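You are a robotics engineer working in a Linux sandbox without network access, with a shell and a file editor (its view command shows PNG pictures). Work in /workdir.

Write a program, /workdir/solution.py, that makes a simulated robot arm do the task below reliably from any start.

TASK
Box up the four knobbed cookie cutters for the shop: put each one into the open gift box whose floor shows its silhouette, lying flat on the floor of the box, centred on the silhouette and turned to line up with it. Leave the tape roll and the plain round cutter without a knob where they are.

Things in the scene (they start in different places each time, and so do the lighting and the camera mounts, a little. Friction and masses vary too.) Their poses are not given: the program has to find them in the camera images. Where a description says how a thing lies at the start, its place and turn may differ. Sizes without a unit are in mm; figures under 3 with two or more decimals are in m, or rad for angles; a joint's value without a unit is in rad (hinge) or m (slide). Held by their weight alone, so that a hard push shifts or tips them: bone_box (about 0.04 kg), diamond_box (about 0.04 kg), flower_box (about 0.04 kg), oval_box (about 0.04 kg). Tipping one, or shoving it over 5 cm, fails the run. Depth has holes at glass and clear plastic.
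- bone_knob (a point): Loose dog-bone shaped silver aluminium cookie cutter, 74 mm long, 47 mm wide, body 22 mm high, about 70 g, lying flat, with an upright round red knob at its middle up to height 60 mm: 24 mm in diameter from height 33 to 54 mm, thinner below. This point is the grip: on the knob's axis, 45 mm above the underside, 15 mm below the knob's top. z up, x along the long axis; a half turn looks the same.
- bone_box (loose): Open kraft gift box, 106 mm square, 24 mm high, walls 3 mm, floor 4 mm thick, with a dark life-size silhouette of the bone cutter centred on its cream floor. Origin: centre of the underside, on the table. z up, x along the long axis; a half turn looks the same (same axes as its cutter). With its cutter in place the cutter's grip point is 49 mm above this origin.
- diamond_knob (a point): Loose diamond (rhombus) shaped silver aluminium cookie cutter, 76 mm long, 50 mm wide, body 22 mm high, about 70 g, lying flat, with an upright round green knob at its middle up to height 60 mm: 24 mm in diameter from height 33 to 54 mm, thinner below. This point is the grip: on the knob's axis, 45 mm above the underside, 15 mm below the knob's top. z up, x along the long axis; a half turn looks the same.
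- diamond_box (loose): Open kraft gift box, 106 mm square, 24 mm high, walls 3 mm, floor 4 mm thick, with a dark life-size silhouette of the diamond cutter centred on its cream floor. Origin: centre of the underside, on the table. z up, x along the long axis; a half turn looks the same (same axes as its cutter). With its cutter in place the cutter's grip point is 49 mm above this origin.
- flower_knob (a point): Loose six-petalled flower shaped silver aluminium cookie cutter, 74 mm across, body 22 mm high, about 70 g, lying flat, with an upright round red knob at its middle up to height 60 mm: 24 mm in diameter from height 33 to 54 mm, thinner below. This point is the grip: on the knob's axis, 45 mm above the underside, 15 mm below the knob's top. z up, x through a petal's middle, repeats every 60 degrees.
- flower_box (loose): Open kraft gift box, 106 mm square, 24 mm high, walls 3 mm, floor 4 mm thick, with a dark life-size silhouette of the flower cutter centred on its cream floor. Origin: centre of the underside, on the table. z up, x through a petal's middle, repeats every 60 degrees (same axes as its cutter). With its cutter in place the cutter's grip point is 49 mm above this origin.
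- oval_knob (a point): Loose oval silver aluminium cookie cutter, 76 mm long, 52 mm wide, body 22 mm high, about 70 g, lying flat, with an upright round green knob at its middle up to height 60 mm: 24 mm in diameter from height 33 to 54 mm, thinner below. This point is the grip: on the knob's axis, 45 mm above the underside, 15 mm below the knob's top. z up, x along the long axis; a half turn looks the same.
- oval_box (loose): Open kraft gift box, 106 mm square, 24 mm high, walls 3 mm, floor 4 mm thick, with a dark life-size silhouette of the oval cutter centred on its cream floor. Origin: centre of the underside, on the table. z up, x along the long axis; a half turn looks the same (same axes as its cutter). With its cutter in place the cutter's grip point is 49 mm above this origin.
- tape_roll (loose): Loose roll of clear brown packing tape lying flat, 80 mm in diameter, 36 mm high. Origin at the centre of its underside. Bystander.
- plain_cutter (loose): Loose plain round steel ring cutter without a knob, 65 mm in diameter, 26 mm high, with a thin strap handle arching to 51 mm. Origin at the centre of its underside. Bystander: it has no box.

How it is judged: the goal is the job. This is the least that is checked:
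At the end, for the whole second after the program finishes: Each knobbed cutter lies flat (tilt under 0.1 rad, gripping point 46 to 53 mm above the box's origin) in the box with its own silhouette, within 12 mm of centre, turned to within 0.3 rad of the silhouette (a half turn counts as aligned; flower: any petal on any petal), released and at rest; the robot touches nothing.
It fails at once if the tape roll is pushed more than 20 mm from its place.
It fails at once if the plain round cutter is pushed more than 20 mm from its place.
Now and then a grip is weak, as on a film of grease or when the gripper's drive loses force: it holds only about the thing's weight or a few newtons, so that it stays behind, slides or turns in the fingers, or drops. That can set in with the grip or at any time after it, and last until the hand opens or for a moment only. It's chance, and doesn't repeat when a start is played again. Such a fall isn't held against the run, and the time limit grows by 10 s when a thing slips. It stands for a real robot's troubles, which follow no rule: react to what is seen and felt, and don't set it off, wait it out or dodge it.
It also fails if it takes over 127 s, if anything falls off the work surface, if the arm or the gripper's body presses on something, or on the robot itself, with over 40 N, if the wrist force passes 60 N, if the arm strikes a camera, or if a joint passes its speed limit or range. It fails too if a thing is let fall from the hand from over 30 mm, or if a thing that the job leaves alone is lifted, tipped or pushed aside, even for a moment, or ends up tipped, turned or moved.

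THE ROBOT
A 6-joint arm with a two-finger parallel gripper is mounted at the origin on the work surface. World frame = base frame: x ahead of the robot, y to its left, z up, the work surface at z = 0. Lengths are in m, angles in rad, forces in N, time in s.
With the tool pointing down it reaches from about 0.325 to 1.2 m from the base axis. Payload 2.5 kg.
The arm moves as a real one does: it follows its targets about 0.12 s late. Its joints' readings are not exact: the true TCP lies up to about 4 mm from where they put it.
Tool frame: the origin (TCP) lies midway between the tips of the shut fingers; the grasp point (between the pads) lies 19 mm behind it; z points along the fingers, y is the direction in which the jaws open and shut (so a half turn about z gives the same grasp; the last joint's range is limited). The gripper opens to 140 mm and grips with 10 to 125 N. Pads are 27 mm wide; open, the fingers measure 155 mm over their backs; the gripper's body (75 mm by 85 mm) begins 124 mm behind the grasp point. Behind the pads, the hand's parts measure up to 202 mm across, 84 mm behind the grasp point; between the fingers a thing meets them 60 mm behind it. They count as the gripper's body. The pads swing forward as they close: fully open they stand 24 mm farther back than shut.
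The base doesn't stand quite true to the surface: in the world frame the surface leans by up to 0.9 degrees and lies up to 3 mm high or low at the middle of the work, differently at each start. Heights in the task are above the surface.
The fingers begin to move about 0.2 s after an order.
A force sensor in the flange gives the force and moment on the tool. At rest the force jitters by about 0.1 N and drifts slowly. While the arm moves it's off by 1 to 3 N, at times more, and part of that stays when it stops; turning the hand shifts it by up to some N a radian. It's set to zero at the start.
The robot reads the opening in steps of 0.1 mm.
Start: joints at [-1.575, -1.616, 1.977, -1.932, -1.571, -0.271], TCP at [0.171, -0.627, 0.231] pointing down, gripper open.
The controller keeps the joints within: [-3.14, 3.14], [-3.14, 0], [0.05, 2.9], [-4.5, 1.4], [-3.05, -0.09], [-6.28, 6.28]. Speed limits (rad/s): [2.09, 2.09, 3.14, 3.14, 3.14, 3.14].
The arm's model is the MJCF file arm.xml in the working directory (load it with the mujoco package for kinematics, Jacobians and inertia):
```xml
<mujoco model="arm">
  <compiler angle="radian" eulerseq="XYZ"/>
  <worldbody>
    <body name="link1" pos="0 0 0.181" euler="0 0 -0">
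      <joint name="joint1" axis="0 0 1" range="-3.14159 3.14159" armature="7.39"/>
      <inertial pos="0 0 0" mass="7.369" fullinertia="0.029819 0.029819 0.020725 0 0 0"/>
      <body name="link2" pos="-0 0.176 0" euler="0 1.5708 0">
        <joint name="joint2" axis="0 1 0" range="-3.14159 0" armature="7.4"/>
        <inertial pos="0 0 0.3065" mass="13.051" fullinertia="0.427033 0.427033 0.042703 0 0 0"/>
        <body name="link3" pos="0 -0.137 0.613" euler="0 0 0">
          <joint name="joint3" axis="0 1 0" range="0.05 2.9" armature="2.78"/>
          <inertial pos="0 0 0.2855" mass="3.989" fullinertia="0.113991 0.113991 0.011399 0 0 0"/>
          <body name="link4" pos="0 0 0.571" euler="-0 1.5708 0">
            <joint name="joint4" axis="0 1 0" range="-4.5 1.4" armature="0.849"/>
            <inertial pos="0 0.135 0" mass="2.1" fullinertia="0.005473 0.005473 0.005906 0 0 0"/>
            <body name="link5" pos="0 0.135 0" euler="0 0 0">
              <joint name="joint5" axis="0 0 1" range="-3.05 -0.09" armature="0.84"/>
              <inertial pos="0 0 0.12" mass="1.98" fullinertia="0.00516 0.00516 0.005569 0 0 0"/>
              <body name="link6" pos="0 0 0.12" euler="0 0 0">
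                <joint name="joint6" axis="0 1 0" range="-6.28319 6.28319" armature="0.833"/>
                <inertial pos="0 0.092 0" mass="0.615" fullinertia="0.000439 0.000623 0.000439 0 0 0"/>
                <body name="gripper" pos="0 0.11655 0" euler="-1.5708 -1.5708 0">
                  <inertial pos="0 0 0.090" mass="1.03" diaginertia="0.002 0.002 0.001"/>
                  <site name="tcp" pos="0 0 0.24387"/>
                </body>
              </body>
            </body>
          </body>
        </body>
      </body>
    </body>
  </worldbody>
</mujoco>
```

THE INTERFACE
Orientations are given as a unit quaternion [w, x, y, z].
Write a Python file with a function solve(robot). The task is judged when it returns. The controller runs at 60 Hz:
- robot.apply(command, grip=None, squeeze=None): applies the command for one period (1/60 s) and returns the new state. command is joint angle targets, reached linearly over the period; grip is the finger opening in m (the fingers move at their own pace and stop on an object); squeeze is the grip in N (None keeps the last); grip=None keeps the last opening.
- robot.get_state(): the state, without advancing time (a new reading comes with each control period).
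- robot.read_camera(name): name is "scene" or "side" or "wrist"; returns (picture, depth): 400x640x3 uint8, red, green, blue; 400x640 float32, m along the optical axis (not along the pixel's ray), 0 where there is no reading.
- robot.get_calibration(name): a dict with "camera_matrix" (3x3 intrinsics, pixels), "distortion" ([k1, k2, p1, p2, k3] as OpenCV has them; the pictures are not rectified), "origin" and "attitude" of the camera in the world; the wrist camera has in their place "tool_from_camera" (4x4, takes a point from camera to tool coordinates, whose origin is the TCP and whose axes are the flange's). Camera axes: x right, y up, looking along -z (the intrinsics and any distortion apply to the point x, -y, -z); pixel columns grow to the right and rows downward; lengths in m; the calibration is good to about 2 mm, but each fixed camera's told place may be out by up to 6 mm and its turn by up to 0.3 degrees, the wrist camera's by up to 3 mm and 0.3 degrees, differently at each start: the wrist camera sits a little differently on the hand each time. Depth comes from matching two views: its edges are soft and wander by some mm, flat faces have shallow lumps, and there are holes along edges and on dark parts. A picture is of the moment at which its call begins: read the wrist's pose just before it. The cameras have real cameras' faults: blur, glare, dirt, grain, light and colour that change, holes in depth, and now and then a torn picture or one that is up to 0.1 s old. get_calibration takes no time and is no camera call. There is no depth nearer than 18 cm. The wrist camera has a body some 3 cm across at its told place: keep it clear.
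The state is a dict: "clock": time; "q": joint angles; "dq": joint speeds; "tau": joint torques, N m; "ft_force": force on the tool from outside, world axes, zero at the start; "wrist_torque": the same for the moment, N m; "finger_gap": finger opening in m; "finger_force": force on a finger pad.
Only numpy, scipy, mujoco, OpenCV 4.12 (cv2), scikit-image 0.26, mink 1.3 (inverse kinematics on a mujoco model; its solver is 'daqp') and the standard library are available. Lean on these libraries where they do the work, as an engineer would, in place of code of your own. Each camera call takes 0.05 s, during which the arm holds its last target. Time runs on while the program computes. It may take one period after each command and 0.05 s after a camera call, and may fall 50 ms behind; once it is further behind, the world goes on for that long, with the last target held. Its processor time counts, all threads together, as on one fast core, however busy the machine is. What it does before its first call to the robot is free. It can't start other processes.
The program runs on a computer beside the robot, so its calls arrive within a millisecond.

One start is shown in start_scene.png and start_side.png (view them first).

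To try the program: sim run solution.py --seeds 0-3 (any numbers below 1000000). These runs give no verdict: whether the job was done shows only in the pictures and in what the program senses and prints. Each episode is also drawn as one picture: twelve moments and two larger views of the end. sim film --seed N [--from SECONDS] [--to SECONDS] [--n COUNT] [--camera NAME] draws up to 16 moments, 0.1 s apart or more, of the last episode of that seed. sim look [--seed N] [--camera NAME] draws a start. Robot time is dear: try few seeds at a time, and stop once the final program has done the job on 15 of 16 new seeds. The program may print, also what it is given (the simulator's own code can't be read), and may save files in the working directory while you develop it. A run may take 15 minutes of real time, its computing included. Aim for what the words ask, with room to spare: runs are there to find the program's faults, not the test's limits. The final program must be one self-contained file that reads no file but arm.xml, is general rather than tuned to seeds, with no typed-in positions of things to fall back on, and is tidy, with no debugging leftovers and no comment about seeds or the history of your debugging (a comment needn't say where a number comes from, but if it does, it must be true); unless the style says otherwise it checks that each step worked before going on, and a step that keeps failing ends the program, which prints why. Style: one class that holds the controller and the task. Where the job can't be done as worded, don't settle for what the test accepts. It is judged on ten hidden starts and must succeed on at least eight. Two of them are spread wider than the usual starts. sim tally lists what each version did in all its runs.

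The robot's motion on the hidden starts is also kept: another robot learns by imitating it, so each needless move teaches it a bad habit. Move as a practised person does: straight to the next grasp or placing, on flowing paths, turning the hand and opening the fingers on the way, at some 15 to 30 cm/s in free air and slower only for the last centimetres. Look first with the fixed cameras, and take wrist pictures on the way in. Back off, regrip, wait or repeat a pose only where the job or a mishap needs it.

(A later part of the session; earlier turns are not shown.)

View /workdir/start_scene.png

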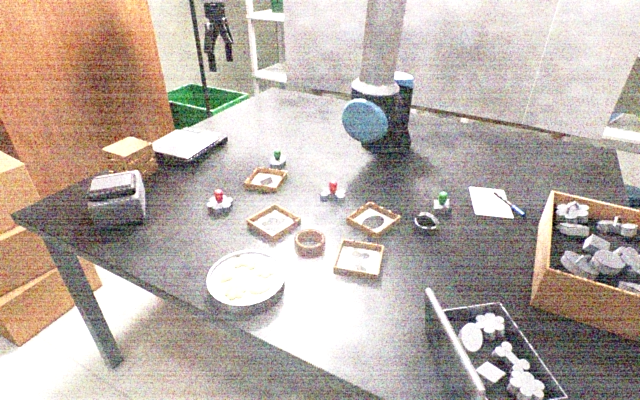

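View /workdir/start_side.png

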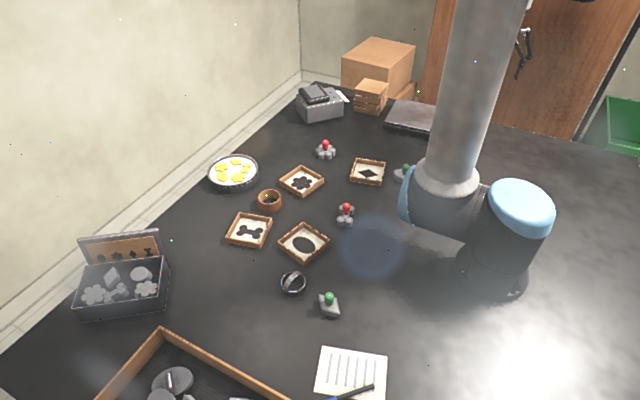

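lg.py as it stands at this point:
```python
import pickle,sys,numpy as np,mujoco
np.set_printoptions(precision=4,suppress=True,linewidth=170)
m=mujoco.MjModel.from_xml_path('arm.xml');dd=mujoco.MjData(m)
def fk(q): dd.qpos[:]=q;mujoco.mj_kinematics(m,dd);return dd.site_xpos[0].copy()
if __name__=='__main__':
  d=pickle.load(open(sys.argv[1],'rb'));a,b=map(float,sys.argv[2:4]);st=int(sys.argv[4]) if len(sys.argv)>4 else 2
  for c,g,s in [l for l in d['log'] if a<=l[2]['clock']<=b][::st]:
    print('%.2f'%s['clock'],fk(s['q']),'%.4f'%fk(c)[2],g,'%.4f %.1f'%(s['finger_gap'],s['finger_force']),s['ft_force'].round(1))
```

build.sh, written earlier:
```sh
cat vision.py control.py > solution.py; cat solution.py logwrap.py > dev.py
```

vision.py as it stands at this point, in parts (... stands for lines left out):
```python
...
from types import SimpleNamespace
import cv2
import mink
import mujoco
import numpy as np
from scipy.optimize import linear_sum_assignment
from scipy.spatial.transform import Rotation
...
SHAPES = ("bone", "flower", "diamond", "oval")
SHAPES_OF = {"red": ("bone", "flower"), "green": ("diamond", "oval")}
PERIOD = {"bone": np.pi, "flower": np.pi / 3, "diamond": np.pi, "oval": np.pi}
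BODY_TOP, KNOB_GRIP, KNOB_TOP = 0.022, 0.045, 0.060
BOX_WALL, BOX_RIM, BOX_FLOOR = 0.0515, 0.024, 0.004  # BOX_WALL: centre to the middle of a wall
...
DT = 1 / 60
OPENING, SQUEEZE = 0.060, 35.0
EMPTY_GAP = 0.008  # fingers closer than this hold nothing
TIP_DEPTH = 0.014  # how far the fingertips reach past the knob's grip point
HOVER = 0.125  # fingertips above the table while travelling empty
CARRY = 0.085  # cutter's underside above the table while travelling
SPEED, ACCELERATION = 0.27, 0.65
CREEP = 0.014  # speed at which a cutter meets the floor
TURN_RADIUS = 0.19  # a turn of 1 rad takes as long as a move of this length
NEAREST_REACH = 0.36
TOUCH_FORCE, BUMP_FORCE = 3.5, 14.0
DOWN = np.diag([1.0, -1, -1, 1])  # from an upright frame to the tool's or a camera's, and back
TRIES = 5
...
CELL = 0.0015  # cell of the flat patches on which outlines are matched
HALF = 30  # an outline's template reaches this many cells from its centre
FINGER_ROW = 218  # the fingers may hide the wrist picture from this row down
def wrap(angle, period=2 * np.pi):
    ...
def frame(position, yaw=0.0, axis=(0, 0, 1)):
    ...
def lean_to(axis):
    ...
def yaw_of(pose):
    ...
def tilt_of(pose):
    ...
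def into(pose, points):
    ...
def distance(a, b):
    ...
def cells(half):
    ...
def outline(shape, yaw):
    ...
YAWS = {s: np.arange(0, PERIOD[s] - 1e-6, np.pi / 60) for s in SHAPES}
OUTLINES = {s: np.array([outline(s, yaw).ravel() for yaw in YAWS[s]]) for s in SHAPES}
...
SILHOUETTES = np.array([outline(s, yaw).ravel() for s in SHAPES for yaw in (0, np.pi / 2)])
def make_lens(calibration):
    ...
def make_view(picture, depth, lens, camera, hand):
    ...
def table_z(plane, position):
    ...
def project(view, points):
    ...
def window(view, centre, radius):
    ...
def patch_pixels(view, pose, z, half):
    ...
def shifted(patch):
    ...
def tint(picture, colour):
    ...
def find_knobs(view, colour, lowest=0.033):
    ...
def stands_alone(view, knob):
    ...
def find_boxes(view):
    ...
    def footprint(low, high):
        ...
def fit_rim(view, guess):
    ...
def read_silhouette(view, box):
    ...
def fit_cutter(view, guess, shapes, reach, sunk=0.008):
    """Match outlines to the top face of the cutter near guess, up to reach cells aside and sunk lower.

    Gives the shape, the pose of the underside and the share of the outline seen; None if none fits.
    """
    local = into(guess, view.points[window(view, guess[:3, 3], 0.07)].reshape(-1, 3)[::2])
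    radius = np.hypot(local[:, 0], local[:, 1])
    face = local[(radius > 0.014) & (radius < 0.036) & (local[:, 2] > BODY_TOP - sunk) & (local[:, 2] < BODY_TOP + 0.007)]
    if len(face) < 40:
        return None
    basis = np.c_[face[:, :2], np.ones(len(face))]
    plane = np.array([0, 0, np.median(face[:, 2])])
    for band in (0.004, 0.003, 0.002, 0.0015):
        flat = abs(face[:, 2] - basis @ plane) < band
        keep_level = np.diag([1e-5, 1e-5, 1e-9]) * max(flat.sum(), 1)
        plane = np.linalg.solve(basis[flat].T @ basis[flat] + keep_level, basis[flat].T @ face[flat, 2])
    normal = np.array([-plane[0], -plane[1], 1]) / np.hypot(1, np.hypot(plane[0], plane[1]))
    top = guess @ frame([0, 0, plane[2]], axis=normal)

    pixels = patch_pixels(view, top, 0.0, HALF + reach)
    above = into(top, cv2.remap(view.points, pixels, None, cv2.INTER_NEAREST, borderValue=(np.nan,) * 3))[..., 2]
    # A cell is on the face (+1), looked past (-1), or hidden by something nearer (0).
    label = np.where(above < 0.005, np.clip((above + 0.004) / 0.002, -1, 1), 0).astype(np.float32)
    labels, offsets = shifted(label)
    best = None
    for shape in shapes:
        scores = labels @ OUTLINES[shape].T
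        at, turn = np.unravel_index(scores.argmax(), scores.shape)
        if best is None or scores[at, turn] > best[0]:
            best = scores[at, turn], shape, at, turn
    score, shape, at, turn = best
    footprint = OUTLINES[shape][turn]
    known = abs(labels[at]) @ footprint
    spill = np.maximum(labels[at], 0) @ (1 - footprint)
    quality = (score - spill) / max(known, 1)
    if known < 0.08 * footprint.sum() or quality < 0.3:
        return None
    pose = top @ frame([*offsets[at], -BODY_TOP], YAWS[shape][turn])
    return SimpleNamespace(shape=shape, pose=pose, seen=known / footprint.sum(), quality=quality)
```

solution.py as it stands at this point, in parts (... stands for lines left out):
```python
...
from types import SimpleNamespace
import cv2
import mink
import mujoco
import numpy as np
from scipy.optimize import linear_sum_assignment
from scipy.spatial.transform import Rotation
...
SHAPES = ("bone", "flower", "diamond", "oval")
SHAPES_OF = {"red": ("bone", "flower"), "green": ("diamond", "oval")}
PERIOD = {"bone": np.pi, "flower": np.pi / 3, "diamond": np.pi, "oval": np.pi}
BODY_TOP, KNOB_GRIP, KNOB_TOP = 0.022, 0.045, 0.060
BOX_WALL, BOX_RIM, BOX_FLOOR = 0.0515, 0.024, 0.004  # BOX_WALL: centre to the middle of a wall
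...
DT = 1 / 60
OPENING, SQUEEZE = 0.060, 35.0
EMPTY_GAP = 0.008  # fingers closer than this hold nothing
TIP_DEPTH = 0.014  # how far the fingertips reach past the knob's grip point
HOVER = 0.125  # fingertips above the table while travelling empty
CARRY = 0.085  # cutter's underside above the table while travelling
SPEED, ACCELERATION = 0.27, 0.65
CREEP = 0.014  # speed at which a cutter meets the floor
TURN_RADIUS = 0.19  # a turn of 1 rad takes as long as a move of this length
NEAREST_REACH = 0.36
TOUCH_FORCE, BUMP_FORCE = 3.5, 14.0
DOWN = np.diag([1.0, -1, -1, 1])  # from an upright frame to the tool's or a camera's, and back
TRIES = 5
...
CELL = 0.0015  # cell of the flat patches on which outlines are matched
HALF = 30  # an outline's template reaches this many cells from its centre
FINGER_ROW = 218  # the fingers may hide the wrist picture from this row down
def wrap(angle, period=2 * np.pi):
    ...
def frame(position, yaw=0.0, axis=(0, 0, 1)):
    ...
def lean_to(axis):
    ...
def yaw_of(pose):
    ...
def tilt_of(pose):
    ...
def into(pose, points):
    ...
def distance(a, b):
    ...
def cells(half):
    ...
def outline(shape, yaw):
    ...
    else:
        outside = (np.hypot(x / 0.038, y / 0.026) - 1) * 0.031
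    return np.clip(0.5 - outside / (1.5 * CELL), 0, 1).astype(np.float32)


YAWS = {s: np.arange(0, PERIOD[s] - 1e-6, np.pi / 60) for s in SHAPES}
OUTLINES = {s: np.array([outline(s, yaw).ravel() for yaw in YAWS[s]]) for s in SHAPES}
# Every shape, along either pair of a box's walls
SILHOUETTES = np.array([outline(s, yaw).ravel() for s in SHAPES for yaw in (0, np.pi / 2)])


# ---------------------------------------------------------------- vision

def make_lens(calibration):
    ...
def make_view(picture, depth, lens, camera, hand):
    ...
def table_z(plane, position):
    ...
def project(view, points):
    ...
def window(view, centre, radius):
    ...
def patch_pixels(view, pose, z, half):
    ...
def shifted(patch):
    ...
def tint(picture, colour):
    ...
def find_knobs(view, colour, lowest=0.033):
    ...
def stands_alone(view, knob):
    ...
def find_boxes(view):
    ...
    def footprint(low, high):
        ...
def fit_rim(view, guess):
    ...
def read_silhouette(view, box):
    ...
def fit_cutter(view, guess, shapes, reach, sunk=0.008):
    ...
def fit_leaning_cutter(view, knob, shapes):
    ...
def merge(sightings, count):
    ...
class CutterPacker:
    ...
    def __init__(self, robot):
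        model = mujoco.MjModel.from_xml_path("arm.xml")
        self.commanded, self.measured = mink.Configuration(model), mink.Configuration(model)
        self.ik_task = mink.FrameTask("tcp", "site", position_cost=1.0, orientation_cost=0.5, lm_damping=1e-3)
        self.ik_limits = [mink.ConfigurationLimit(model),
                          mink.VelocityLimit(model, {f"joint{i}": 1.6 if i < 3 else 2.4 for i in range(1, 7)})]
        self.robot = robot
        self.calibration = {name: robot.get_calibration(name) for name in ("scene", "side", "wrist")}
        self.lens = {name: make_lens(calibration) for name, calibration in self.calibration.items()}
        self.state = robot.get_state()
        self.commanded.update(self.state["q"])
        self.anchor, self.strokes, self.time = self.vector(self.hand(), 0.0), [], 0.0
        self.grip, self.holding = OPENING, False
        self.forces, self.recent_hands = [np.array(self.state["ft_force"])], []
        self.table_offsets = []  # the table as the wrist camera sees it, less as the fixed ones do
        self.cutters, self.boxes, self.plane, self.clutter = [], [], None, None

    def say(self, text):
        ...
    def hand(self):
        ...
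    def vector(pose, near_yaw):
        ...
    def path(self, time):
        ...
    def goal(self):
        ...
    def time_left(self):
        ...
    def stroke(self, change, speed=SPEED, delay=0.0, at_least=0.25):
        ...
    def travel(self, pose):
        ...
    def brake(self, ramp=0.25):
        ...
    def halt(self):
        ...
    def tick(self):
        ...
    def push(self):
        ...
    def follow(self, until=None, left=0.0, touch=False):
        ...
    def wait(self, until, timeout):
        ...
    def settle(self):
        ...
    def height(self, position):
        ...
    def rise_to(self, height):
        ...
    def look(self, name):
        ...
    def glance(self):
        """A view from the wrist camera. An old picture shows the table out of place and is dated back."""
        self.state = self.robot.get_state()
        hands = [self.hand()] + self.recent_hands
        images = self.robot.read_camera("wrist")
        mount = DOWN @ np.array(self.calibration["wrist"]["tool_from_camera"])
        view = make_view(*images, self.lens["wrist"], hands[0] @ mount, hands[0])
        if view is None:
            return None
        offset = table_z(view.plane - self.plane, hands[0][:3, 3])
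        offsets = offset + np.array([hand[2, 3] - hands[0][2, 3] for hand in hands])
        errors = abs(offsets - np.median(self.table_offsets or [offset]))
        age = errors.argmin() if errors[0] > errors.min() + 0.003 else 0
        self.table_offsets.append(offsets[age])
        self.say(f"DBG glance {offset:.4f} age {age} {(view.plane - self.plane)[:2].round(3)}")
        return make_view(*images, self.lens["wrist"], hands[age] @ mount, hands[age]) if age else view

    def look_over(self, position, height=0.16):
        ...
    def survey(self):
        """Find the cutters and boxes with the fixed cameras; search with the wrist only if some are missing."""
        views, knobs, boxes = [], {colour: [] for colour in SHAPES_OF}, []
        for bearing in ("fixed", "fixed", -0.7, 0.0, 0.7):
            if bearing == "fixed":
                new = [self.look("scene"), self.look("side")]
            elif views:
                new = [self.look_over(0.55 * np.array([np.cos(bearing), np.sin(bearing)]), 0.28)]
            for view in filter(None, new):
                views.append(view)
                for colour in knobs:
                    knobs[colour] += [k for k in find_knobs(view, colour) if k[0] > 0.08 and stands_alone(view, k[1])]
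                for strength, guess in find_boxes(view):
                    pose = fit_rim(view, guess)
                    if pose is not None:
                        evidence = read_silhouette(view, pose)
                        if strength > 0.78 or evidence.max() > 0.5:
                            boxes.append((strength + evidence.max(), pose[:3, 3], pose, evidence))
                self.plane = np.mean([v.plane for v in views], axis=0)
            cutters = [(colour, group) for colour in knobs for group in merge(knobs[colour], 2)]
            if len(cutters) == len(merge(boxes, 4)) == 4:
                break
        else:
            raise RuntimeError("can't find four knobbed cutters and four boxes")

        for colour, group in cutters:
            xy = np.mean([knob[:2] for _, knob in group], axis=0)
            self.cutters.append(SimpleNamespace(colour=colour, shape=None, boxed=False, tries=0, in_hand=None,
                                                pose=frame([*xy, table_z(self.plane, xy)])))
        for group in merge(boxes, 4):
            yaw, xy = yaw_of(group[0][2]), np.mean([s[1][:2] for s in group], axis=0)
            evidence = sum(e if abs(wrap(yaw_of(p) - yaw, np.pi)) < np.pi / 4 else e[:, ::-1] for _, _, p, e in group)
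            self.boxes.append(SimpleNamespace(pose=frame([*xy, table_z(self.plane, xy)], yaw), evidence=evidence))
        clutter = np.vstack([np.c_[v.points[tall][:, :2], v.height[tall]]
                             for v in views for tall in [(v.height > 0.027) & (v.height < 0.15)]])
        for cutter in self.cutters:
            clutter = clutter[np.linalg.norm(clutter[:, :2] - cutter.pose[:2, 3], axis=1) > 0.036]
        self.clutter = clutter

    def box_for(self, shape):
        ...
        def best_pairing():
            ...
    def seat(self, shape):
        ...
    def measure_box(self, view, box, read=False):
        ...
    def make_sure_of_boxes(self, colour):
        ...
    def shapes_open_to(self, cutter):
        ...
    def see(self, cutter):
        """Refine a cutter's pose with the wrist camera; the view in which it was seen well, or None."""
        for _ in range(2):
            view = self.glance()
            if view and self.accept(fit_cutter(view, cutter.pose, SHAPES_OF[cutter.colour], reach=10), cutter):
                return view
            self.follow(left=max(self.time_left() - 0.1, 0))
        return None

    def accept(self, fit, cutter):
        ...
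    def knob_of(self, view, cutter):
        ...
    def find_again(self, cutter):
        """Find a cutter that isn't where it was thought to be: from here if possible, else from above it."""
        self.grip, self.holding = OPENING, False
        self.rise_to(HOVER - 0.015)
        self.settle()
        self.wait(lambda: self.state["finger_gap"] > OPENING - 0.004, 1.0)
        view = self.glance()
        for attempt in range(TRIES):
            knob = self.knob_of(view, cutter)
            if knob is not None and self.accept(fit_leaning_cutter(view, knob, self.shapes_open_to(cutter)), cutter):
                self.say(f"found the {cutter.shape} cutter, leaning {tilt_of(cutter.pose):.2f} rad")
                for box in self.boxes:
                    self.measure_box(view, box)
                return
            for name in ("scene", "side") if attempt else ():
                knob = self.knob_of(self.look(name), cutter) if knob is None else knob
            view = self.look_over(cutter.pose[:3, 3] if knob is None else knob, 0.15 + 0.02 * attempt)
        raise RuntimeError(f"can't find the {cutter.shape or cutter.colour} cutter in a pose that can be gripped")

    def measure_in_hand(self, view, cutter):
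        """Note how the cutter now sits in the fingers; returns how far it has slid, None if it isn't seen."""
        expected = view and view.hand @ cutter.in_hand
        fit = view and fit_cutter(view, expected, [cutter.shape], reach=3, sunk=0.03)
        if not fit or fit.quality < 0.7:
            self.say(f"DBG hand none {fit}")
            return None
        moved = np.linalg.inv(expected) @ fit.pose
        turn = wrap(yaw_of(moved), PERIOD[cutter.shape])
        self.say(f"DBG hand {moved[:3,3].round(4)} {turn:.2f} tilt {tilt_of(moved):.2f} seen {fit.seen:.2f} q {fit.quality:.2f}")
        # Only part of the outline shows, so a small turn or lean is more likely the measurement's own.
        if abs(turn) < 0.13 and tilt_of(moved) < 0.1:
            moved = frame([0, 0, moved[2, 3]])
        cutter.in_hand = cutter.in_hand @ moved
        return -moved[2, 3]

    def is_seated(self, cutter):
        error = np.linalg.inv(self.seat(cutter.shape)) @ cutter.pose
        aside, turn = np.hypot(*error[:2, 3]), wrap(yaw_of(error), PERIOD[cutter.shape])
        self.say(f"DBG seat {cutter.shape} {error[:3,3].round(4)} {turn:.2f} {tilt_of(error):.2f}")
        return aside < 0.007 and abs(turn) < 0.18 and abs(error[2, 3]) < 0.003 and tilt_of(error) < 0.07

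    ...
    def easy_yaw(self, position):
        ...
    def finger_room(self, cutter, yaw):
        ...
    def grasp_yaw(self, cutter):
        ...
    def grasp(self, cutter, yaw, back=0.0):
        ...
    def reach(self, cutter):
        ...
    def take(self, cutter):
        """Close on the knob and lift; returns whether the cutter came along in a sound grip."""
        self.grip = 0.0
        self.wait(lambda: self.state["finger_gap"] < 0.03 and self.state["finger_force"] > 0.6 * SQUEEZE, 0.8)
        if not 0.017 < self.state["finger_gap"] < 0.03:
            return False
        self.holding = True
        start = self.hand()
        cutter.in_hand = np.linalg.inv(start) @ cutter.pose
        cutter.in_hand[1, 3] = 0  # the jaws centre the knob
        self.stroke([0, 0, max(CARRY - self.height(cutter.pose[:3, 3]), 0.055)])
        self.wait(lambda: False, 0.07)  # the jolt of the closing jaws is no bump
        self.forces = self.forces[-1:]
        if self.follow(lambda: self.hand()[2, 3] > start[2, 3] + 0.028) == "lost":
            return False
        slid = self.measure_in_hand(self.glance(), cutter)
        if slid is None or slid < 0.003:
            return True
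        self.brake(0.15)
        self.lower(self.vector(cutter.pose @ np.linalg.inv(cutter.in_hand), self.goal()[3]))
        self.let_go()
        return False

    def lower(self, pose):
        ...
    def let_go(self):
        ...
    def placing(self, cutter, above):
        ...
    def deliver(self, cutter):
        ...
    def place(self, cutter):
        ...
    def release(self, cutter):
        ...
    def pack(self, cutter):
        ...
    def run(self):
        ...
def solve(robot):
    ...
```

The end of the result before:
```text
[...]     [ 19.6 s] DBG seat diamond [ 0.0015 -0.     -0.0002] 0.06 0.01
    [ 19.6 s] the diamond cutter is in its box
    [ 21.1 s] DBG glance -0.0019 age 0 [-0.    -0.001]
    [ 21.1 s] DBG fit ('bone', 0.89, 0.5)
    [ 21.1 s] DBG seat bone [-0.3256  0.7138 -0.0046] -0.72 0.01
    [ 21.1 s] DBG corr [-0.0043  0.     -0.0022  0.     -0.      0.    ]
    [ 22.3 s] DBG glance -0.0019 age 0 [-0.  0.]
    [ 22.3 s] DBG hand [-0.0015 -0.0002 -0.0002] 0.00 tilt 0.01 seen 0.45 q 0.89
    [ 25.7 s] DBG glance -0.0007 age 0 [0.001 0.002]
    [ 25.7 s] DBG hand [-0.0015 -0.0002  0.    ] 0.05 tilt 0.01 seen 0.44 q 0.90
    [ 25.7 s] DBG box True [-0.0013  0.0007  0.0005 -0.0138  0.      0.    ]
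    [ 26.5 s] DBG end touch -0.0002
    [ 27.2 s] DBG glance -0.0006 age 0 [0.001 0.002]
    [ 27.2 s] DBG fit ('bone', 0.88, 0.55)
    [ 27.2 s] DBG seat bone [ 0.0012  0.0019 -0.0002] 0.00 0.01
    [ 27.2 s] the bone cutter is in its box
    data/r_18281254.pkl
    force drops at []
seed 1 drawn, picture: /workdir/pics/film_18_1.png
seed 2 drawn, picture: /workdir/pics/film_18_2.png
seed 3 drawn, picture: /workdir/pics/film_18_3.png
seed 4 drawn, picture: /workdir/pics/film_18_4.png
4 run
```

```bash
cd /workdir; python lg.py data/r_18301969.pkl 21.1 22.2 2
cat > t4.py <<'E'
import sys,pickle,glob,importlib
import vision as V
from vision import *
m=mujoco.MjModel.from_xml_path('arm.xml');c=mink.Configuration(m)
def hand(q): c.update(q);return c.get_transform_frame_to_world("tcp","site").as_matrix()@DOWN
for f in sorted(glob.glob('data/r_*.pkl')):
    d=pickle.load(open(f,'rb'));L=make_lens(d['cal']['wrist']);line=''
    for n,s,im,dp in d['shots']:
        if n!='wrist':continue
        H=hand(s['q']);v=make_view(im,dp,L,H@DOWN@d['cal']['wrist']['tool_from_camera'],H)
        held=s['finger_gap']<.03
        if held: g=frame(H[:3,3]-[0,0,.031]);r=fit_cutter(v,g,[last],reach=4,sunk=.03)
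        else:
            g=frame([*H[:2,3],table_z(v.plane,H[:3,3])+.002]);r=fit_cutter(v,g,SHAPES,reach=10)
            if r and r.quality>.75:last=r.shape
        if r and r.quality>.7:
            e=np.linalg.inv(H)@r.pose
            if r.shape!=line[:len(r.shape)]: print(line);line=r.shape.ljust(8)
            line+=f" {'H' if held else 'f'}({e[0,3]*1e3:+.0f},{e[1,3]*1e3:+.0f} {wrap(yaw_of(e),PERIOD[r.shape]):+.2f} q{r.quality:.2f})"
    print(line)
E
OMP_NUM_THREADS=1 python t4.py
python - <<'E'
s=open('vision.py').read()
a=s.index("    # A cell is on the face");b=s.index("    pose = top @ frame([*offsets")
s=s[:a]+'''    # A cell is on the face (+1), looked past (-1), or hidden by something nearer (0).
    label = np.where(above < 0.005, np.clip((above + 0.004) / 0.002, -1, 1), 0).astype(np.float32)
    # Holes in the depth clear of the fingers are mostly the face's own stereo shadow, so lie beside it.
    shadow = np.isnan(above) & (pixels[..., 1] < FINGER_ROW)
    labels, offsets = shifted(label - np.float32(0.4) * shadow)
    best = None
    for shape in shapes:
        scores = labels @ OUTLINES[shape].T
        at, turn = np.unravel_index(scores.argmax(), scores.shape)
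        if best is None or scores[at, turn] > best[0]:
            best = scores[at, turn], shape, at, turn
    _, shape, at, turn = best
    row, column = divmod(at, 2 * reach + 1)
    label, footprint = label[row:row + 2 * HALF + 1, column:column + 2 * HALF + 1].ravel(), OUTLINES[shape][turn]
    known = abs(label) @ footprint
    quality = (label @ footprint - np.maximum(label, 0) @ (1 - footprint)) / max(known, 1)
    if known < 0.08 * footprint.sum() or quality < 0.3:
        return None
'''+s[b:]
open('vision.py','w').write(s)
E
OMP_NUM_THREADS=1 python t4.py
```

```text
21.10 [ 0.445  -0.0402  0.0439] 0.0643 0.0 0.0214 34.1 [-3.2 -1.7 -3.1]
21.13 [ 0.4451 -0.0403  0.0497] 0.0721 0.0 0.0214 34.1 [-1.4 -1.4 -2.6]
21.17 [ 0.4452 -0.0403  0.0561] 0.0798 0.0 0.0214 34.1 [-1.5 -2.1 -2.6]
21.25 [ 0.4457 -0.0405  0.0731] 0.0871 0.0 0.0214 34.1 [-2.3 -1.6  0.7]
21.28 [ 0.4459 -0.0407  0.078 ] 0.0937 0.0 0.0214 34.1 [-2.7 -1.5 -1.2]
21.32 [ 0.4457 -0.0406  0.0825] 0.0994 0.0 0.0213 34.1 [-2.  -1.  -3.6]
21.35 [ 0.4455 -0.0406  0.0874] 0.1040 0.0 0.0213 34.1 [-2.4 -1.1 -3.5]
21.38 [ 0.4454 -0.041   0.0925] 0.1075 0.0 0.0223 17.4 [-3.  -1.4 -2.1]
21.42 [ 0.4453 -0.0418  0.0975] 0.1099 0.0 0.0228 9.7 [-2.  -0.3 -0.7]
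21.45 [ 0.4451 -0.0433  0.1018] 0.1113 0.0 0.0228 8.0 [-2.7  0.5 -0.2]
21.48 [ 0.4447 -0.0455  0.1053] 0.1120 0.0 0.0229 7.3 [-1.1  0.9 -0.9]
21.52 [ 0.4441 -0.0485  0.1079] 0.1121 0.0 0.0229 6.5 [-0.8  1.2 -0.1]
21.55 [ 0.4432 -0.0526  0.1097] 0.1121 0.0 0.0229 5.0 [-3.9  0.5 -0.3]
21.58 [ 0.4421 -0.0576  0.1108] 0.1120 0.0 0.0201 0.0 [-2.6  0.5  0.6]
21.62 [ 0.4408 -0.0635  0.1115] 0.1120 0.0 0.0066 0.0 [-2.4 -0.6 -1.1]
21.65 [ 0.4393 -0.0703  0.1118] 0.1119 0.06 0.0006 0.0 [-2.  -0.4 -0.6]
21.68 [ 0.4376 -0.0778  0.1119] 0.1119 0.06 0.0001 0.0 [-2.3 -0.7  0.8]
21.72 [ 0.436  -0.0855  0.1119] 0.1118 0.06 0.0000 0.0 [-1.8 -1.7  2.2]
21.75 [ 0.4343 -0.0932  0.112 ] 0.1118 0.06 0.0000 0.0 [-4.1 -2.  -0.3]
21.78 [ 0.4328 -0.1001  0.1119] 0.1118 0.06 0.0000 0.0 [-2.1 -2.4 -1.3]
21.82 [ 0.4315 -0.1061  0.1119] 0.1118 0.06 0.0000 0.0 [-2.4 -3.9  0.4]
21.85 [ 0.4304 -0.1107  0.1119] 0.1118 0.06 0.0060 0.0 [-0.9 -3.5 -0.4]
21.88 [ 0.4297 -0.114   0.1118] 0.1118 0.06 0.0140 0.0 [-1.9 -3.1 -1.2]
21.92 [ 0.4291 -0.1162  0.1118] 0.1118 0.06 0.0223 0.0 [-2.8 -2.8 -0.9]
21.95 [ 0.4288 -0.1174  0.1118] 0.1118 0.06 0.0307 0.0 [-2.9 -2.9 -0.3]
21.98 [ 0.4286 -0.1182  0.1118] 0.1118 0.06 0.0390 0.0 [-2.4 -2.2 -1.2]
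22.02 [ 0.4285 -0.1186  0.1118] 0.1118 0.06 0.0474 0.0 [-2.3 -1.4 -1.6]
22.05 [ 0.4285 -0.1188  0.1118] 0.1118 0.06 0.0557 0.0 [-1.8 -1.5 -1.4]
22.08 [ 0.4284 -0.1189  0.1118] 0.1118 0.06 0.0596 0.0 [-2.2 -1.8 -1.5]
22.17 [ 0.4284 -0.119   0.1118] 0.1118 0.06 0.0600 0.0 [-2.1 -1.8 -1.5]
22.20 [ 0.4284 -0.119   0.1118] 0.1118 0.06 0.0600 0.0 [-2.4 -1.4 -1.4]

diamond  f(+4,+5 -1.07 q0.90) H(+0,+1 -1.07 q0.92) H(+1,+1 -1.10 q0.92) f(+0,+2 -1.09 q0.81)
bone     f(-1,+2 -0.95 q0.88) f(-2,+1 -0.96 q0.87) f(-2,+1 -0.96 q0.88) H(+1,+2 -1.01 q0.88) H(+1,+1 -0.97 q0.88) f(-0,+2 -0.95 q0.83)
flower   f(+1,+4 -0.19 q0.91) f(-0,+2 -0.20 q0.91) f(-0,+2 -0.20 q0.92) H(+1,+1 -0.20 q0.93) H(+1,+1 -0.22 q0.92) f(+1,+1 -0.23 q0.86)
oval     f(-4,+4 +0.29 q0.95) H(+3,+1 +0.45 q0.95) H(+3,+0 +0.45 q0.94) f(+2,+3 +0.24 q0.88)

oval     f(+0,-3 -0.52 q0.95) H(-0,+0 -0.46 q0.96) H(-0,-0 -0.46 q0.95) f(-1,+1 -0.50 q0.94)
flower   f(+0,-2 -0.52 q0.91) H(+1,+0 +0.52 q0.93) H(+1,+0 +0.51 q0.93) f(+1,+2 +0.50 q0.86)
bone     f(-9,-4 -0.22 q0.88) H(+1,+2 -0.24 q0.90) H(+1,+2 -0.23 q0.90) f(-0,+2 -0.21 q0.80)
diamond  f(-7,-0 +1.50 q0.90) H(-0,+0 +1.45 q0.88) H(-0,+0 +1.51 q0.88) f(-0,+0 +1.50 q0.82)

flower   f(+5,-1 +0.37 q0.92) H(+1,+0 +0.42 q0.91) H(+2,+1 +0.38 q0.93) f(+0,+1 +0.38 q0.93)
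oval     f(+6,-4 -0.23 q0.94) H(+1,+1 -0.11 q0.96) H(+1,+2 -0.20 q0.95) f(+0,+2 -0.24 q0.95)
diamond  f(-5,-1 -1.36 q0.93) H(-0,+2 -1.37 q0.92) H(-1,+0 -1.33 q0.90) f(-1,+1 -1.32 q0.83)
bone     f(-3,-4 +0.24 q0.89) H(+2,+1 +0.23 q0.89) H(+1,+1 +0.25 q0.91) f(+0,+2 +0.21 q0.83)

diamond  f(-7,+0 +0.87 q0.91) f(-6,+1 +0.82 q0.91) f(-6,+1 +0.82 q0.93) f(-2,-1 +0.81 q0.91) H(-0,+4 +0.81 q0.91) H(+0,+3 +0.83 q0.89) f(+0,+3 +0.81 q0.90)
oval     f(-3,+2 -0.25 q0.95) f(-4,+3 -0.29 q0.95) f(-4,+3 -0.29 q0.95) f(-2,-1 -0.20 q0.94) H(+1,+3 -0.15 q0.95) H(+2,+3 -0.13 q0.95) f(+0,+4 -0.28 q0.94)
bone     f(-4,+4 -0.80 q0.88) f(-5,+6 -0.80 q0.86) f(-6,+6 -0.80 q0.87) f(-4,+1 -1.06 q0.90) H(+0,+4 -1.13 q0.89) H(+0,+5 -1.13 q0.89) f(-1,+5 -1.08 q0.80)
flower   f(+4,+8 +0.22 q0.91) H(+3,+4 +0.27 q0.91) H(+2,+4 +0.24 q0.93) f(+2,+4 +0.24 q0.88)

flower   f(-3,+4 -0.07 q0.92) H(+2,+1 -0.07 q0.91) H(+2,+2 -0.08 q0.92) f(+0,+2 -0.09 q0.92)
diamond  f(-5,+3 -1.05 q0.90) H(-1,+2 -1.04 q0.91) H(-1,+0 -1.06 q0.89) f(-1,+3 -1.02 q0.84)
bone     f(-0,+2 +0.28 q0.90) H(-0,+1 +0.27 q0.89) H(+0,-0 +0.30 q0.88) f(-0,+2 +0.26 q0.87)
oval     f(+1,+7 +1.21 q0.93) H(+1,+2 +1.14 q0.93) f(+3,+0 +0.13 q0.94) H(+1,+0 +0.29 q0.95) H(+2,+1 +0.20 q0.96) f(+1,+1 +0.07 q0.92)

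diamond  f(+4,+5 -1.07 q0.90) H(+0,+1 -1.07 q0.92) H(+1,+1 -1.10 q0.92) f(+0,+2 -1.09 q0.81)
bone     f(-1,+2 -0.95 q0.88) f(-2,+1 -0.96 q0.87) f(-2,+1 -0.96 q0.88) H(+1,+2 -1.01 q0.88) H(+1,+1 -0.97 q0.88) f(-0,+2 -0.95 q0.83)
flower   f(+1,+4 -0.19 q0.91) f(-0,+2 -0.20 q0.91) f(-0,+2 -0.20 q0.92) H(+1,+1 -0.20 q0.93) H(+1,+1 -0.22 q0.92) f(+1,+1 -0.23 q0.86)
oval     f(-4,+4 +0.29 q0.95) H(+2,+1 +0.35 q0.96) H(+1,+1 +0.34 q0.94) f(+0,+2 +0.24 q0.88)

oval     f(+0,-3 -0.52 q0.95) H(-0,+0 -0.46 q0.96) H(-0,-0 -0.46 q0.95) f(-1,+1 -0.50 q0.94)
flower   f(+0,-2 -0.52 q0.91) H(+1,+0 +0.47 q0.93) H(+1,+0 +0.51 q0.93) f(+1,+0 +0.50 q0.86)
bone     f(-9,-4 -0.22 q0.88) H(+1,+2 -0.24 q0.90) H(+1,+2 -0.23 q0.90) f(-0,+2 -0.21 q0.80)
diamond  f(-7,-0 +1.50 q0.90) H(-0,+0 +1.45 q0.88) H(-0,+0 +1.51 q0.88) f(-0,+0 +1.50 q0.82)

flower   f(+5,-1 +0.37 q0.92) H(+1,+0 +0.42 q0.91) H(+2,+1 +0.38 q0.93) f(+0,+1 +0.38 q0.93)
oval     f(+6,-4 -0.23 q0.94) H(+1,+1 -0.17 q0.95) H(+1,+2 -0.25 q0.95) f(+0,+2 -0.24 q0.95)
diamond  f(-5,-1 -1.36 q0.93) H(-0,+2 -1.37 q0.92) H(-1,+0 -1.33 q0.90) f(-1,+1 -1.32 q0.83)
bone     f(-3,-4 +0.24 q0.89) H(+2,+1 +0.23 q0.89) H(+1,+1 +0.25 q0.91) f(+0,+2 +0.21 q0.83)

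diamond  f(-7,+0 +0.81 q0.90) f(-6,+1 +0.82 q0.91) f(-6,+1 +0.82 q0.93) f(-2,-1 +0.81 q0.91) H(-0,+4 +0.81 q0.91) H(+0,+3 +0.83 q0.89) f(+0,+3 +0.81 q0.90)
oval     f(-3,+2 -0.25 q0.95) f(-4,+3 -0.29 q0.95) f(-4,+3 -0.29 q0.95) f(-2,-1 -0.20 q0.94) H(+1,+3 -0.20 q0.95) H(+2,+3 -0.18 q0.94) f(+0,+3 -0.23 q0.94)
bone     f(-4,+4 -0.80 q0.88) f(-5,+6 -0.80 q0.86) f(-6,+6 -0.80 q0.87) f(-4,+1 -1.06 q0.90) H(+0,+4 -1.13 q0.89) H(+0,+5 -1.13 q0.89) f(-1,+3 -1.08 q0.79)
flower   f(+4,+8 +0.22 q0.91) H(+2,+3 +0.27 q0.92) H(+2,+4 +0.24 q0.93) f(+2,+4 +0.24 q0.88)

flower   f(-3,+4 -0.07 q0.92) H(+2,+1 -0.07 q0.91) H(+2,+2 -0.08 q0.92) f(+0,+2 -0.09 q0.92)
diamond  f(-5,+3 -1.05 q0.90) H(-1,+2 -1.04 q0.91) H(-1,+0 -1.06 q0.89) f(-0,+2 -1.02 q0.82)
bone     f(-0,+2 +0.28 q0.90) H(-0,+1 +0.27 q0.89) H(+0,-0 +0.30 q0.88) f(-0,+2 +0.26 q0.87)
oval     f(-0,+6 +1.16 q0.93) H(+1,+2 +1.14 q0.93) f(+3,+0 +0.13 q0.94) H(+1,+0 +0.23 q0.95) H(+2,+1 +0.20 q0.96) f(+1,+1 +0.07 q0.92)
```

```bash
cd /workdir; cat > ed.py <<'E'
class F:
    def __init__(s,p): s.p=p;s.s=open(p).read()
    def rep(s,a,b):
        assert s.s.count(a)==1,(s.s.count(a),a)
        s.s=s.s.replace(a,b);open(s.p,'w').write(s.s)
    def between(s,a,b,new):
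        i=s.s.index(a);j=s.s.index(b,i);s.s=s.s[:i]+new+s.s[j:];open(s.p,'w').write(s.s)
E
python - <<'E'
from ed import F
v=F('vision.py');c=F('control.py')
v.rep("np.maximum(label, 0) @ (1 - footprint))","np.maximum(label, 0) @ (SURROUND * (1 - footprint)))")
v.rep("# Every shape, along","SURROUND = np.hypot(*cells(HALF)).ravel() < 0.042\n# Every shape, along")
c.rep('''        offsets = offset + np.array([hand[2, 3] - hands[0][2, 3] for hand in hands])
        errors = abs(offsets - np.median(self.table_offsets or [offset]))
''','''        if not self.table_offsets:  # heights from the hand's own camera are the ones that count
            self.plane = self.plane + [0, 0, offset]
            for thing in self.cutters + self.boxes:
                thing.pose[2, 3] += offset
            self.table_offsets, offset = [0.0], 0.0
        offsets = offset + np.array([hand[2, 3] - hands[0][2, 3] for hand in hands])
        errors = abs(offsets - np.median(self.table_offsets))
''')
c.rep("  # the table as the wrist camera sees it, less as the fixed ones do","  # how far above self.plane each wrist picture showed the table")
c.rep("self.plane = np.mean([v.plane for v in views], axis=0)","self.plane = np.mean([v.plane for v in views], axis=0) if self.plane is None else self.plane")
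c.rep('''            view = self.glance()
            if view and self.accept(''','''            view = self.glance()
            if view and cutter.shape is None:
                cutter.pose[2, 3] = table_z(view.plane, cutter.pose[:3, 3])
            if view and self.accept(''')
c.rep('''        if abs(turn) < 0.13 and tilt_of(moved) < 0.1:
            moved = frame([0, 0, moved[2, 3]])
''','''        if abs(turn) < 0.15 and tilt_of(moved) < 0.1:
            moved = frame(moved[:3, 3])
''')
c.rep("fit_cutter(view, expected, [cutter.shape], reach=3,","fit_cutter(view, expected, [cutter.shape], reach=4,")
c.rep("abs(turn) < 0.18","abs(turn) < 0.2")
c.rep('''        self.grip = 0.0
        self.wait(lambda: self.state["finger_gap"] < 0.03 and self.state["finger_force"] > 0.6 * SQUEEZE, 0.8)
        if not 0.017 < self.state["finger_gap"] < 0.03:
            return False
        self.holding = True
''','''        if not self.close():
            return False
''')
c.rep('''        self.wait(lambda: False, 0.07)  # the jolt of the closing jaws is no bump
        self.forces = self.forces[-1:]
''','')
c.rep("if slid is None or slid < 0.003:","if self.firm() and (slid is None or slid < 0.003):")
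c.rep("    def take(",'''    def firm(self):
        return 0.015 < self.state["finger_gap"] < 0.032 and self.state["finger_force"] > 0.5 * SQUEEZE

    def close(self):
        """Shut the fingers on a knob, afresh if the grip feels slack; returns whether it is firm."""
        for _ in range(2):
            self.grip = 0.0
            if self.wait(self.firm, 0.7):
                for _ in range(3):  # the jolt of the closing jaws is no bump
                    self.tick()
                self.forces, self.holding = self.forces[-1:], True
                return True
            missed = self.state["finger_gap"] < EMPTY_GAP
            self.let_go()
            if missed:
                break
        return False

    def take(''')
E
cat > dropper.py <<'E'

_tick=CutterPacker.tick;_deliver=CutterPacker.deliver
def deliver(self,cutter):
    if cutter.tries==1:
        d=distance(cutter.pose[:3,3],self.seat(cutter.shape)[:3,3])
        self.drop_at=self.time+0.4+np.random.default_rng(int(d*1e4)).uniform(.4,1)*d/SPEED
    return _deliver(self,cutter)
def tick(self):
    if getattr(self,'drop_at',None):
        if self.time>self.drop_at-.2: self.grip=.028
        if self.time>self.drop_at-.05: self.grip=0.;self.drop_at=None
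    _tick(self)
CutterPacker.tick=tick;CutterPacker.deliver=deliver
E
sh build.sh; cat solution.py dropper.py logwrap.py > dev_drop.py; sim run dev_drop.py --seeds 1-2 > o.txt; grep -v -E "glance|DBG hand \[|DBG box True|corr" o.txt
```

```text
seed 1: ran (40.59 s, 0.31 s of it while the program computed)
  peaks (forces smoothed over 0.04 s; joint_speed as a share of its limit): {'wrist_N': 18.05, 'joint_speed': 0.5}
  printed:
    [  2.4 s] DBG fit ('diamond', 0.91, 0.5)
    [  2.4 s] DBG seat diamond [ 0.0278 -0.4799 -0.0055] -1.15 0.02
    [  5.6 s] lost the diamond cutter on the way
    [  6.0 s] DBG fit ('diamond', 0.84, 0.35)
    [  6.0 s] found the diamond cutter, leaning 0.09 rad
    [  6.0 s] DBG seat diamond [-0.0107 -0.0855 -0.003 ] -0.62 0.09
    [  6.7 s] DBG fit ('diamond', 0.81, 0.54)
    [  6.7 s] DBG seat diamond [-0.011  -0.0843 -0.0039] -0.62 0.03
    [  9.7 s] DBG end touch 0.0002
    [ 10.4 s] DBG fit ('diamond', 0.92, 0.53)
    [ 10.4 s] DBG seat diamond [-0.0009 -0.0004 -0.0002] -0.01 0.02
    [ 10.4 s] the diamond cutter is in its box
    [ 12.1 s] DBG fit ('oval', 0.93, 0.67)
    [ 12.1 s] DBG seat oval [-0.1144 -0.2495 -0.0042] -1.37 0.02
    [ 14.9 s] the oval cutter isn't held well
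    [ 15.7 s] DBG fit ('oval', 0.94, 0.68)
    [ 15.7 s] found the oval cutter, leaning 0.02 rad
    [ 15.7 s] DBG seat oval [-0.1171 -0.2487 -0.0039] -1.26 0.02
    [ 16.4 s] DBG fit ('oval', 0.94, 0.69)
    [ 16.4 s] DBG seat oval [-0.12   -0.2537 -0.0026] -1.28 0.02
    [ 19.9 s] DBG end touch 0.0000
    [ 20.6 s] DBG fit ('oval', 0.95, 0.66)
    [ 20.6 s] DBG seat oval [-0.002  -0.0018 -0.0001] -0.06 0.02
    [ 20.6 s] the oval cutter is in its box
    [ 21.8 s] DBG fit ('bone', 0.9, 0.69)
    [ 21.8 s] DBG seat bone [ 0.2959  0.4486 -0.0063] -1.21 0.02
    [ 25.0 s] lost the bone cutter on the way
    [ 25.5 s] DBG fit ('bone', 0.9, 0.75)
    [ 25.5 s] found the bone cutter, leaning 0.01 rad
    [ 25.5 s] DBG seat bone [ 0.0514  0.1086 -0.0044] -0.28 0.01
    [ 26.7 s] DBG fit ('bone', 0.89, 0.77)
    [ 26.7 s] DBG seat bone [ 0.0492  0.1123 -0.0046] -0.28 0.02
    [ 29.7 s] DBG end touch -0.0002
    [ 30.4 s] DBG fit ('bone', 0.9, 0.64)
    [ 30.4 s] DBG seat bone [-0.0008 -0.0015 -0.0002] 0.01 0.01
    [ 30.4 s] the bone cutter is in its box
    [ 31.4 s] DBG fit ('flower', 0.93, 0.67)
    [ 31.4 s] DBG seat flower [-0.018  -0.1871 -0.004 ] 0.28 0.01
    [ 33.8 s] DBG hand none None
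    [ 33.9 s] DBG end lost 0.0573
    [ 33.9 s] lost the flower cutter on the way
    [ 34.7 s] DBG fit ('flower', 0.86, 0.74)
    [ 34.7 s] found the flower cutter, leaning 0.02 rad
    [ 34.7 s] DBG seat flower [-0.0173  0.0059  0.0001] 0.44 0.02
    [ 35.2 s] DBG fit ('flower', 0.86, 0.68)
    [ 35.2 s] DBG seat flower [-0.0169  0.0057  0.    ] 0.44 0.01
    [ 38.0 s] DBG end touch -0.0004
    [ 38.8 s] DBG fit ('flower', 0.93, 0.63)
    [ 38.8 s] DBG seat flower [-0.0028  0.0001 -0.0001] 0.00 0.02
    [ 38.8 s] the flower cutter is in its box
    data/r_18493157.pkl
    force drops at [5.33, 13.18, 24.81, 33.71]
seed 2: ran (35.33 s, 0.46 s of it while the program computed)
  peaks (forces smoothed over 0.04 s; joint_speed as a share of its limit): {'wrist_N': 17.58, 'joint_speed': 0.52}
  printed:
    [  2.8 s] DBG fit ('oval', 0.95, 0.67)
    [  2.8 s] DBG seat oval [-0.0032  0.139  -0.0023] 0.69 0.01
    [  5.2 s] lost the oval cutter on the way
    [  5.8 s] DBG fit ('oval', 0.94, 0.58)
    [  5.8 s] found the oval cutter, leaning 0.02 rad
    [  5.8 s] DBG seat oval [0.0089 0.0124 0.    ] 0.11 0.02
    [  6.2 s] DBG fit ('oval', 0.93, 0.65)
    [  6.2 s] DBG seat oval [0.0087 0.0136 0.0001] 0.17 0.02
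    [  8.8 s] DBG end touch -0.0000
    [  9.5 s] DBG fit ('oval', 0.95, 0.65)
    [  9.5 s] DBG seat oval [ 0.0003  0.0009 -0.0001] -0.00 0.02
    [  9.5 s] the oval cutter is in its box
    [ 11.1 s] DBG fit ('flower', 0.91, 0.69)
    [ 11.1 s] DBG seat flower [-0.0368 -0.5213 -0.0132] -0.06 0.01
    [ 14.2 s] lost the flower cutter on the way
    [ 14.7 s] DBG fit ('flower', 0.92, 0.78)
    [ 14.7 s] found the flower cutter, leaning 0.01 rad
    [ 14.7 s] DBG seat flower [-0.0169 -0.1233 -0.0053] -0.17 0.01
    [ 15.4 s] DBG fit ('flower', 0.92, 0.7)
    [ 15.4 s] DBG seat flower [-0.0169 -0.1232 -0.0056] -0.17 0.01
    [ 18.7 s] DBG end None -0.0034
    [ 19.4 s] DBG fit ('flower', 0.91, 0.64)
    [ 19.4 s] DBG seat flower [-0.0022 -0.0008 -0.0002] -0.00 0.01
    [ 19.4 s] the flower cutter is in its box
    [ 20.8 s] DBG fit ('bone', 0.88, 0.59)
    [ 20.8 s] DBG seat bone [-0.1906  0.2182 -0.002 ] -0.14 0.01
    [ 23.8 s] lost the bone cutter on the way
    [ 24.4 s] DBG fit ('bone', 0.89, 0.66)
    [ 24.4 s] found the bone cutter, leaning 0.01 rad
    [ 24.4 s] DBG seat bone [-0.0016  0.0016 -0.0002] -0.02 0.01
    [ 24.4 s] the bone cutter is in its box
    [ 25.4 s] DBG fit ('diamond', 0.91, 0.57)
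    [ 25.4 s] DBG seat diamond [ 0.1748  0.1204 -0.0038] -1.21 0.02
    [ 28.1 s] lost the diamond cutter on the way
    [ 29.5 s] DBG fit ('diamond', 0.83, 0.56)
    [ 29.5 s] found the diamond cutter, leaning 0.01 rad
    [ 29.5 s] DBG seat diamond [-0.0143  0.0078 -0.    ] -0.12 0.01
    [ 30.2 s] DBG fit ('diamond', 0.83, 0.57)
    [ 30.2 s] DBG seat diamond [-0.0125  0.007  -0.0001] -0.11 0.01
    [ 32.7 s] DBG end touch -0.0002
    [ 33.4 s] DBG fit ('diamond', 0.9, 0.57)
    [ 33.4 s] DBG seat diamond [-0.0005 -0.0001 -0.0001] -0.05 0.01
    [ 33.4 s] the diamond cutter is in its box
    data/r_18475751.pkl
    force drops at [4.95, 13.98, 23.6, 27.82]
seed 1 drawn, picture: /workdir/pics/film_20_1.png
seed 2 drawn, picture: /workdir/pics/film_20_2.png
2 run
```

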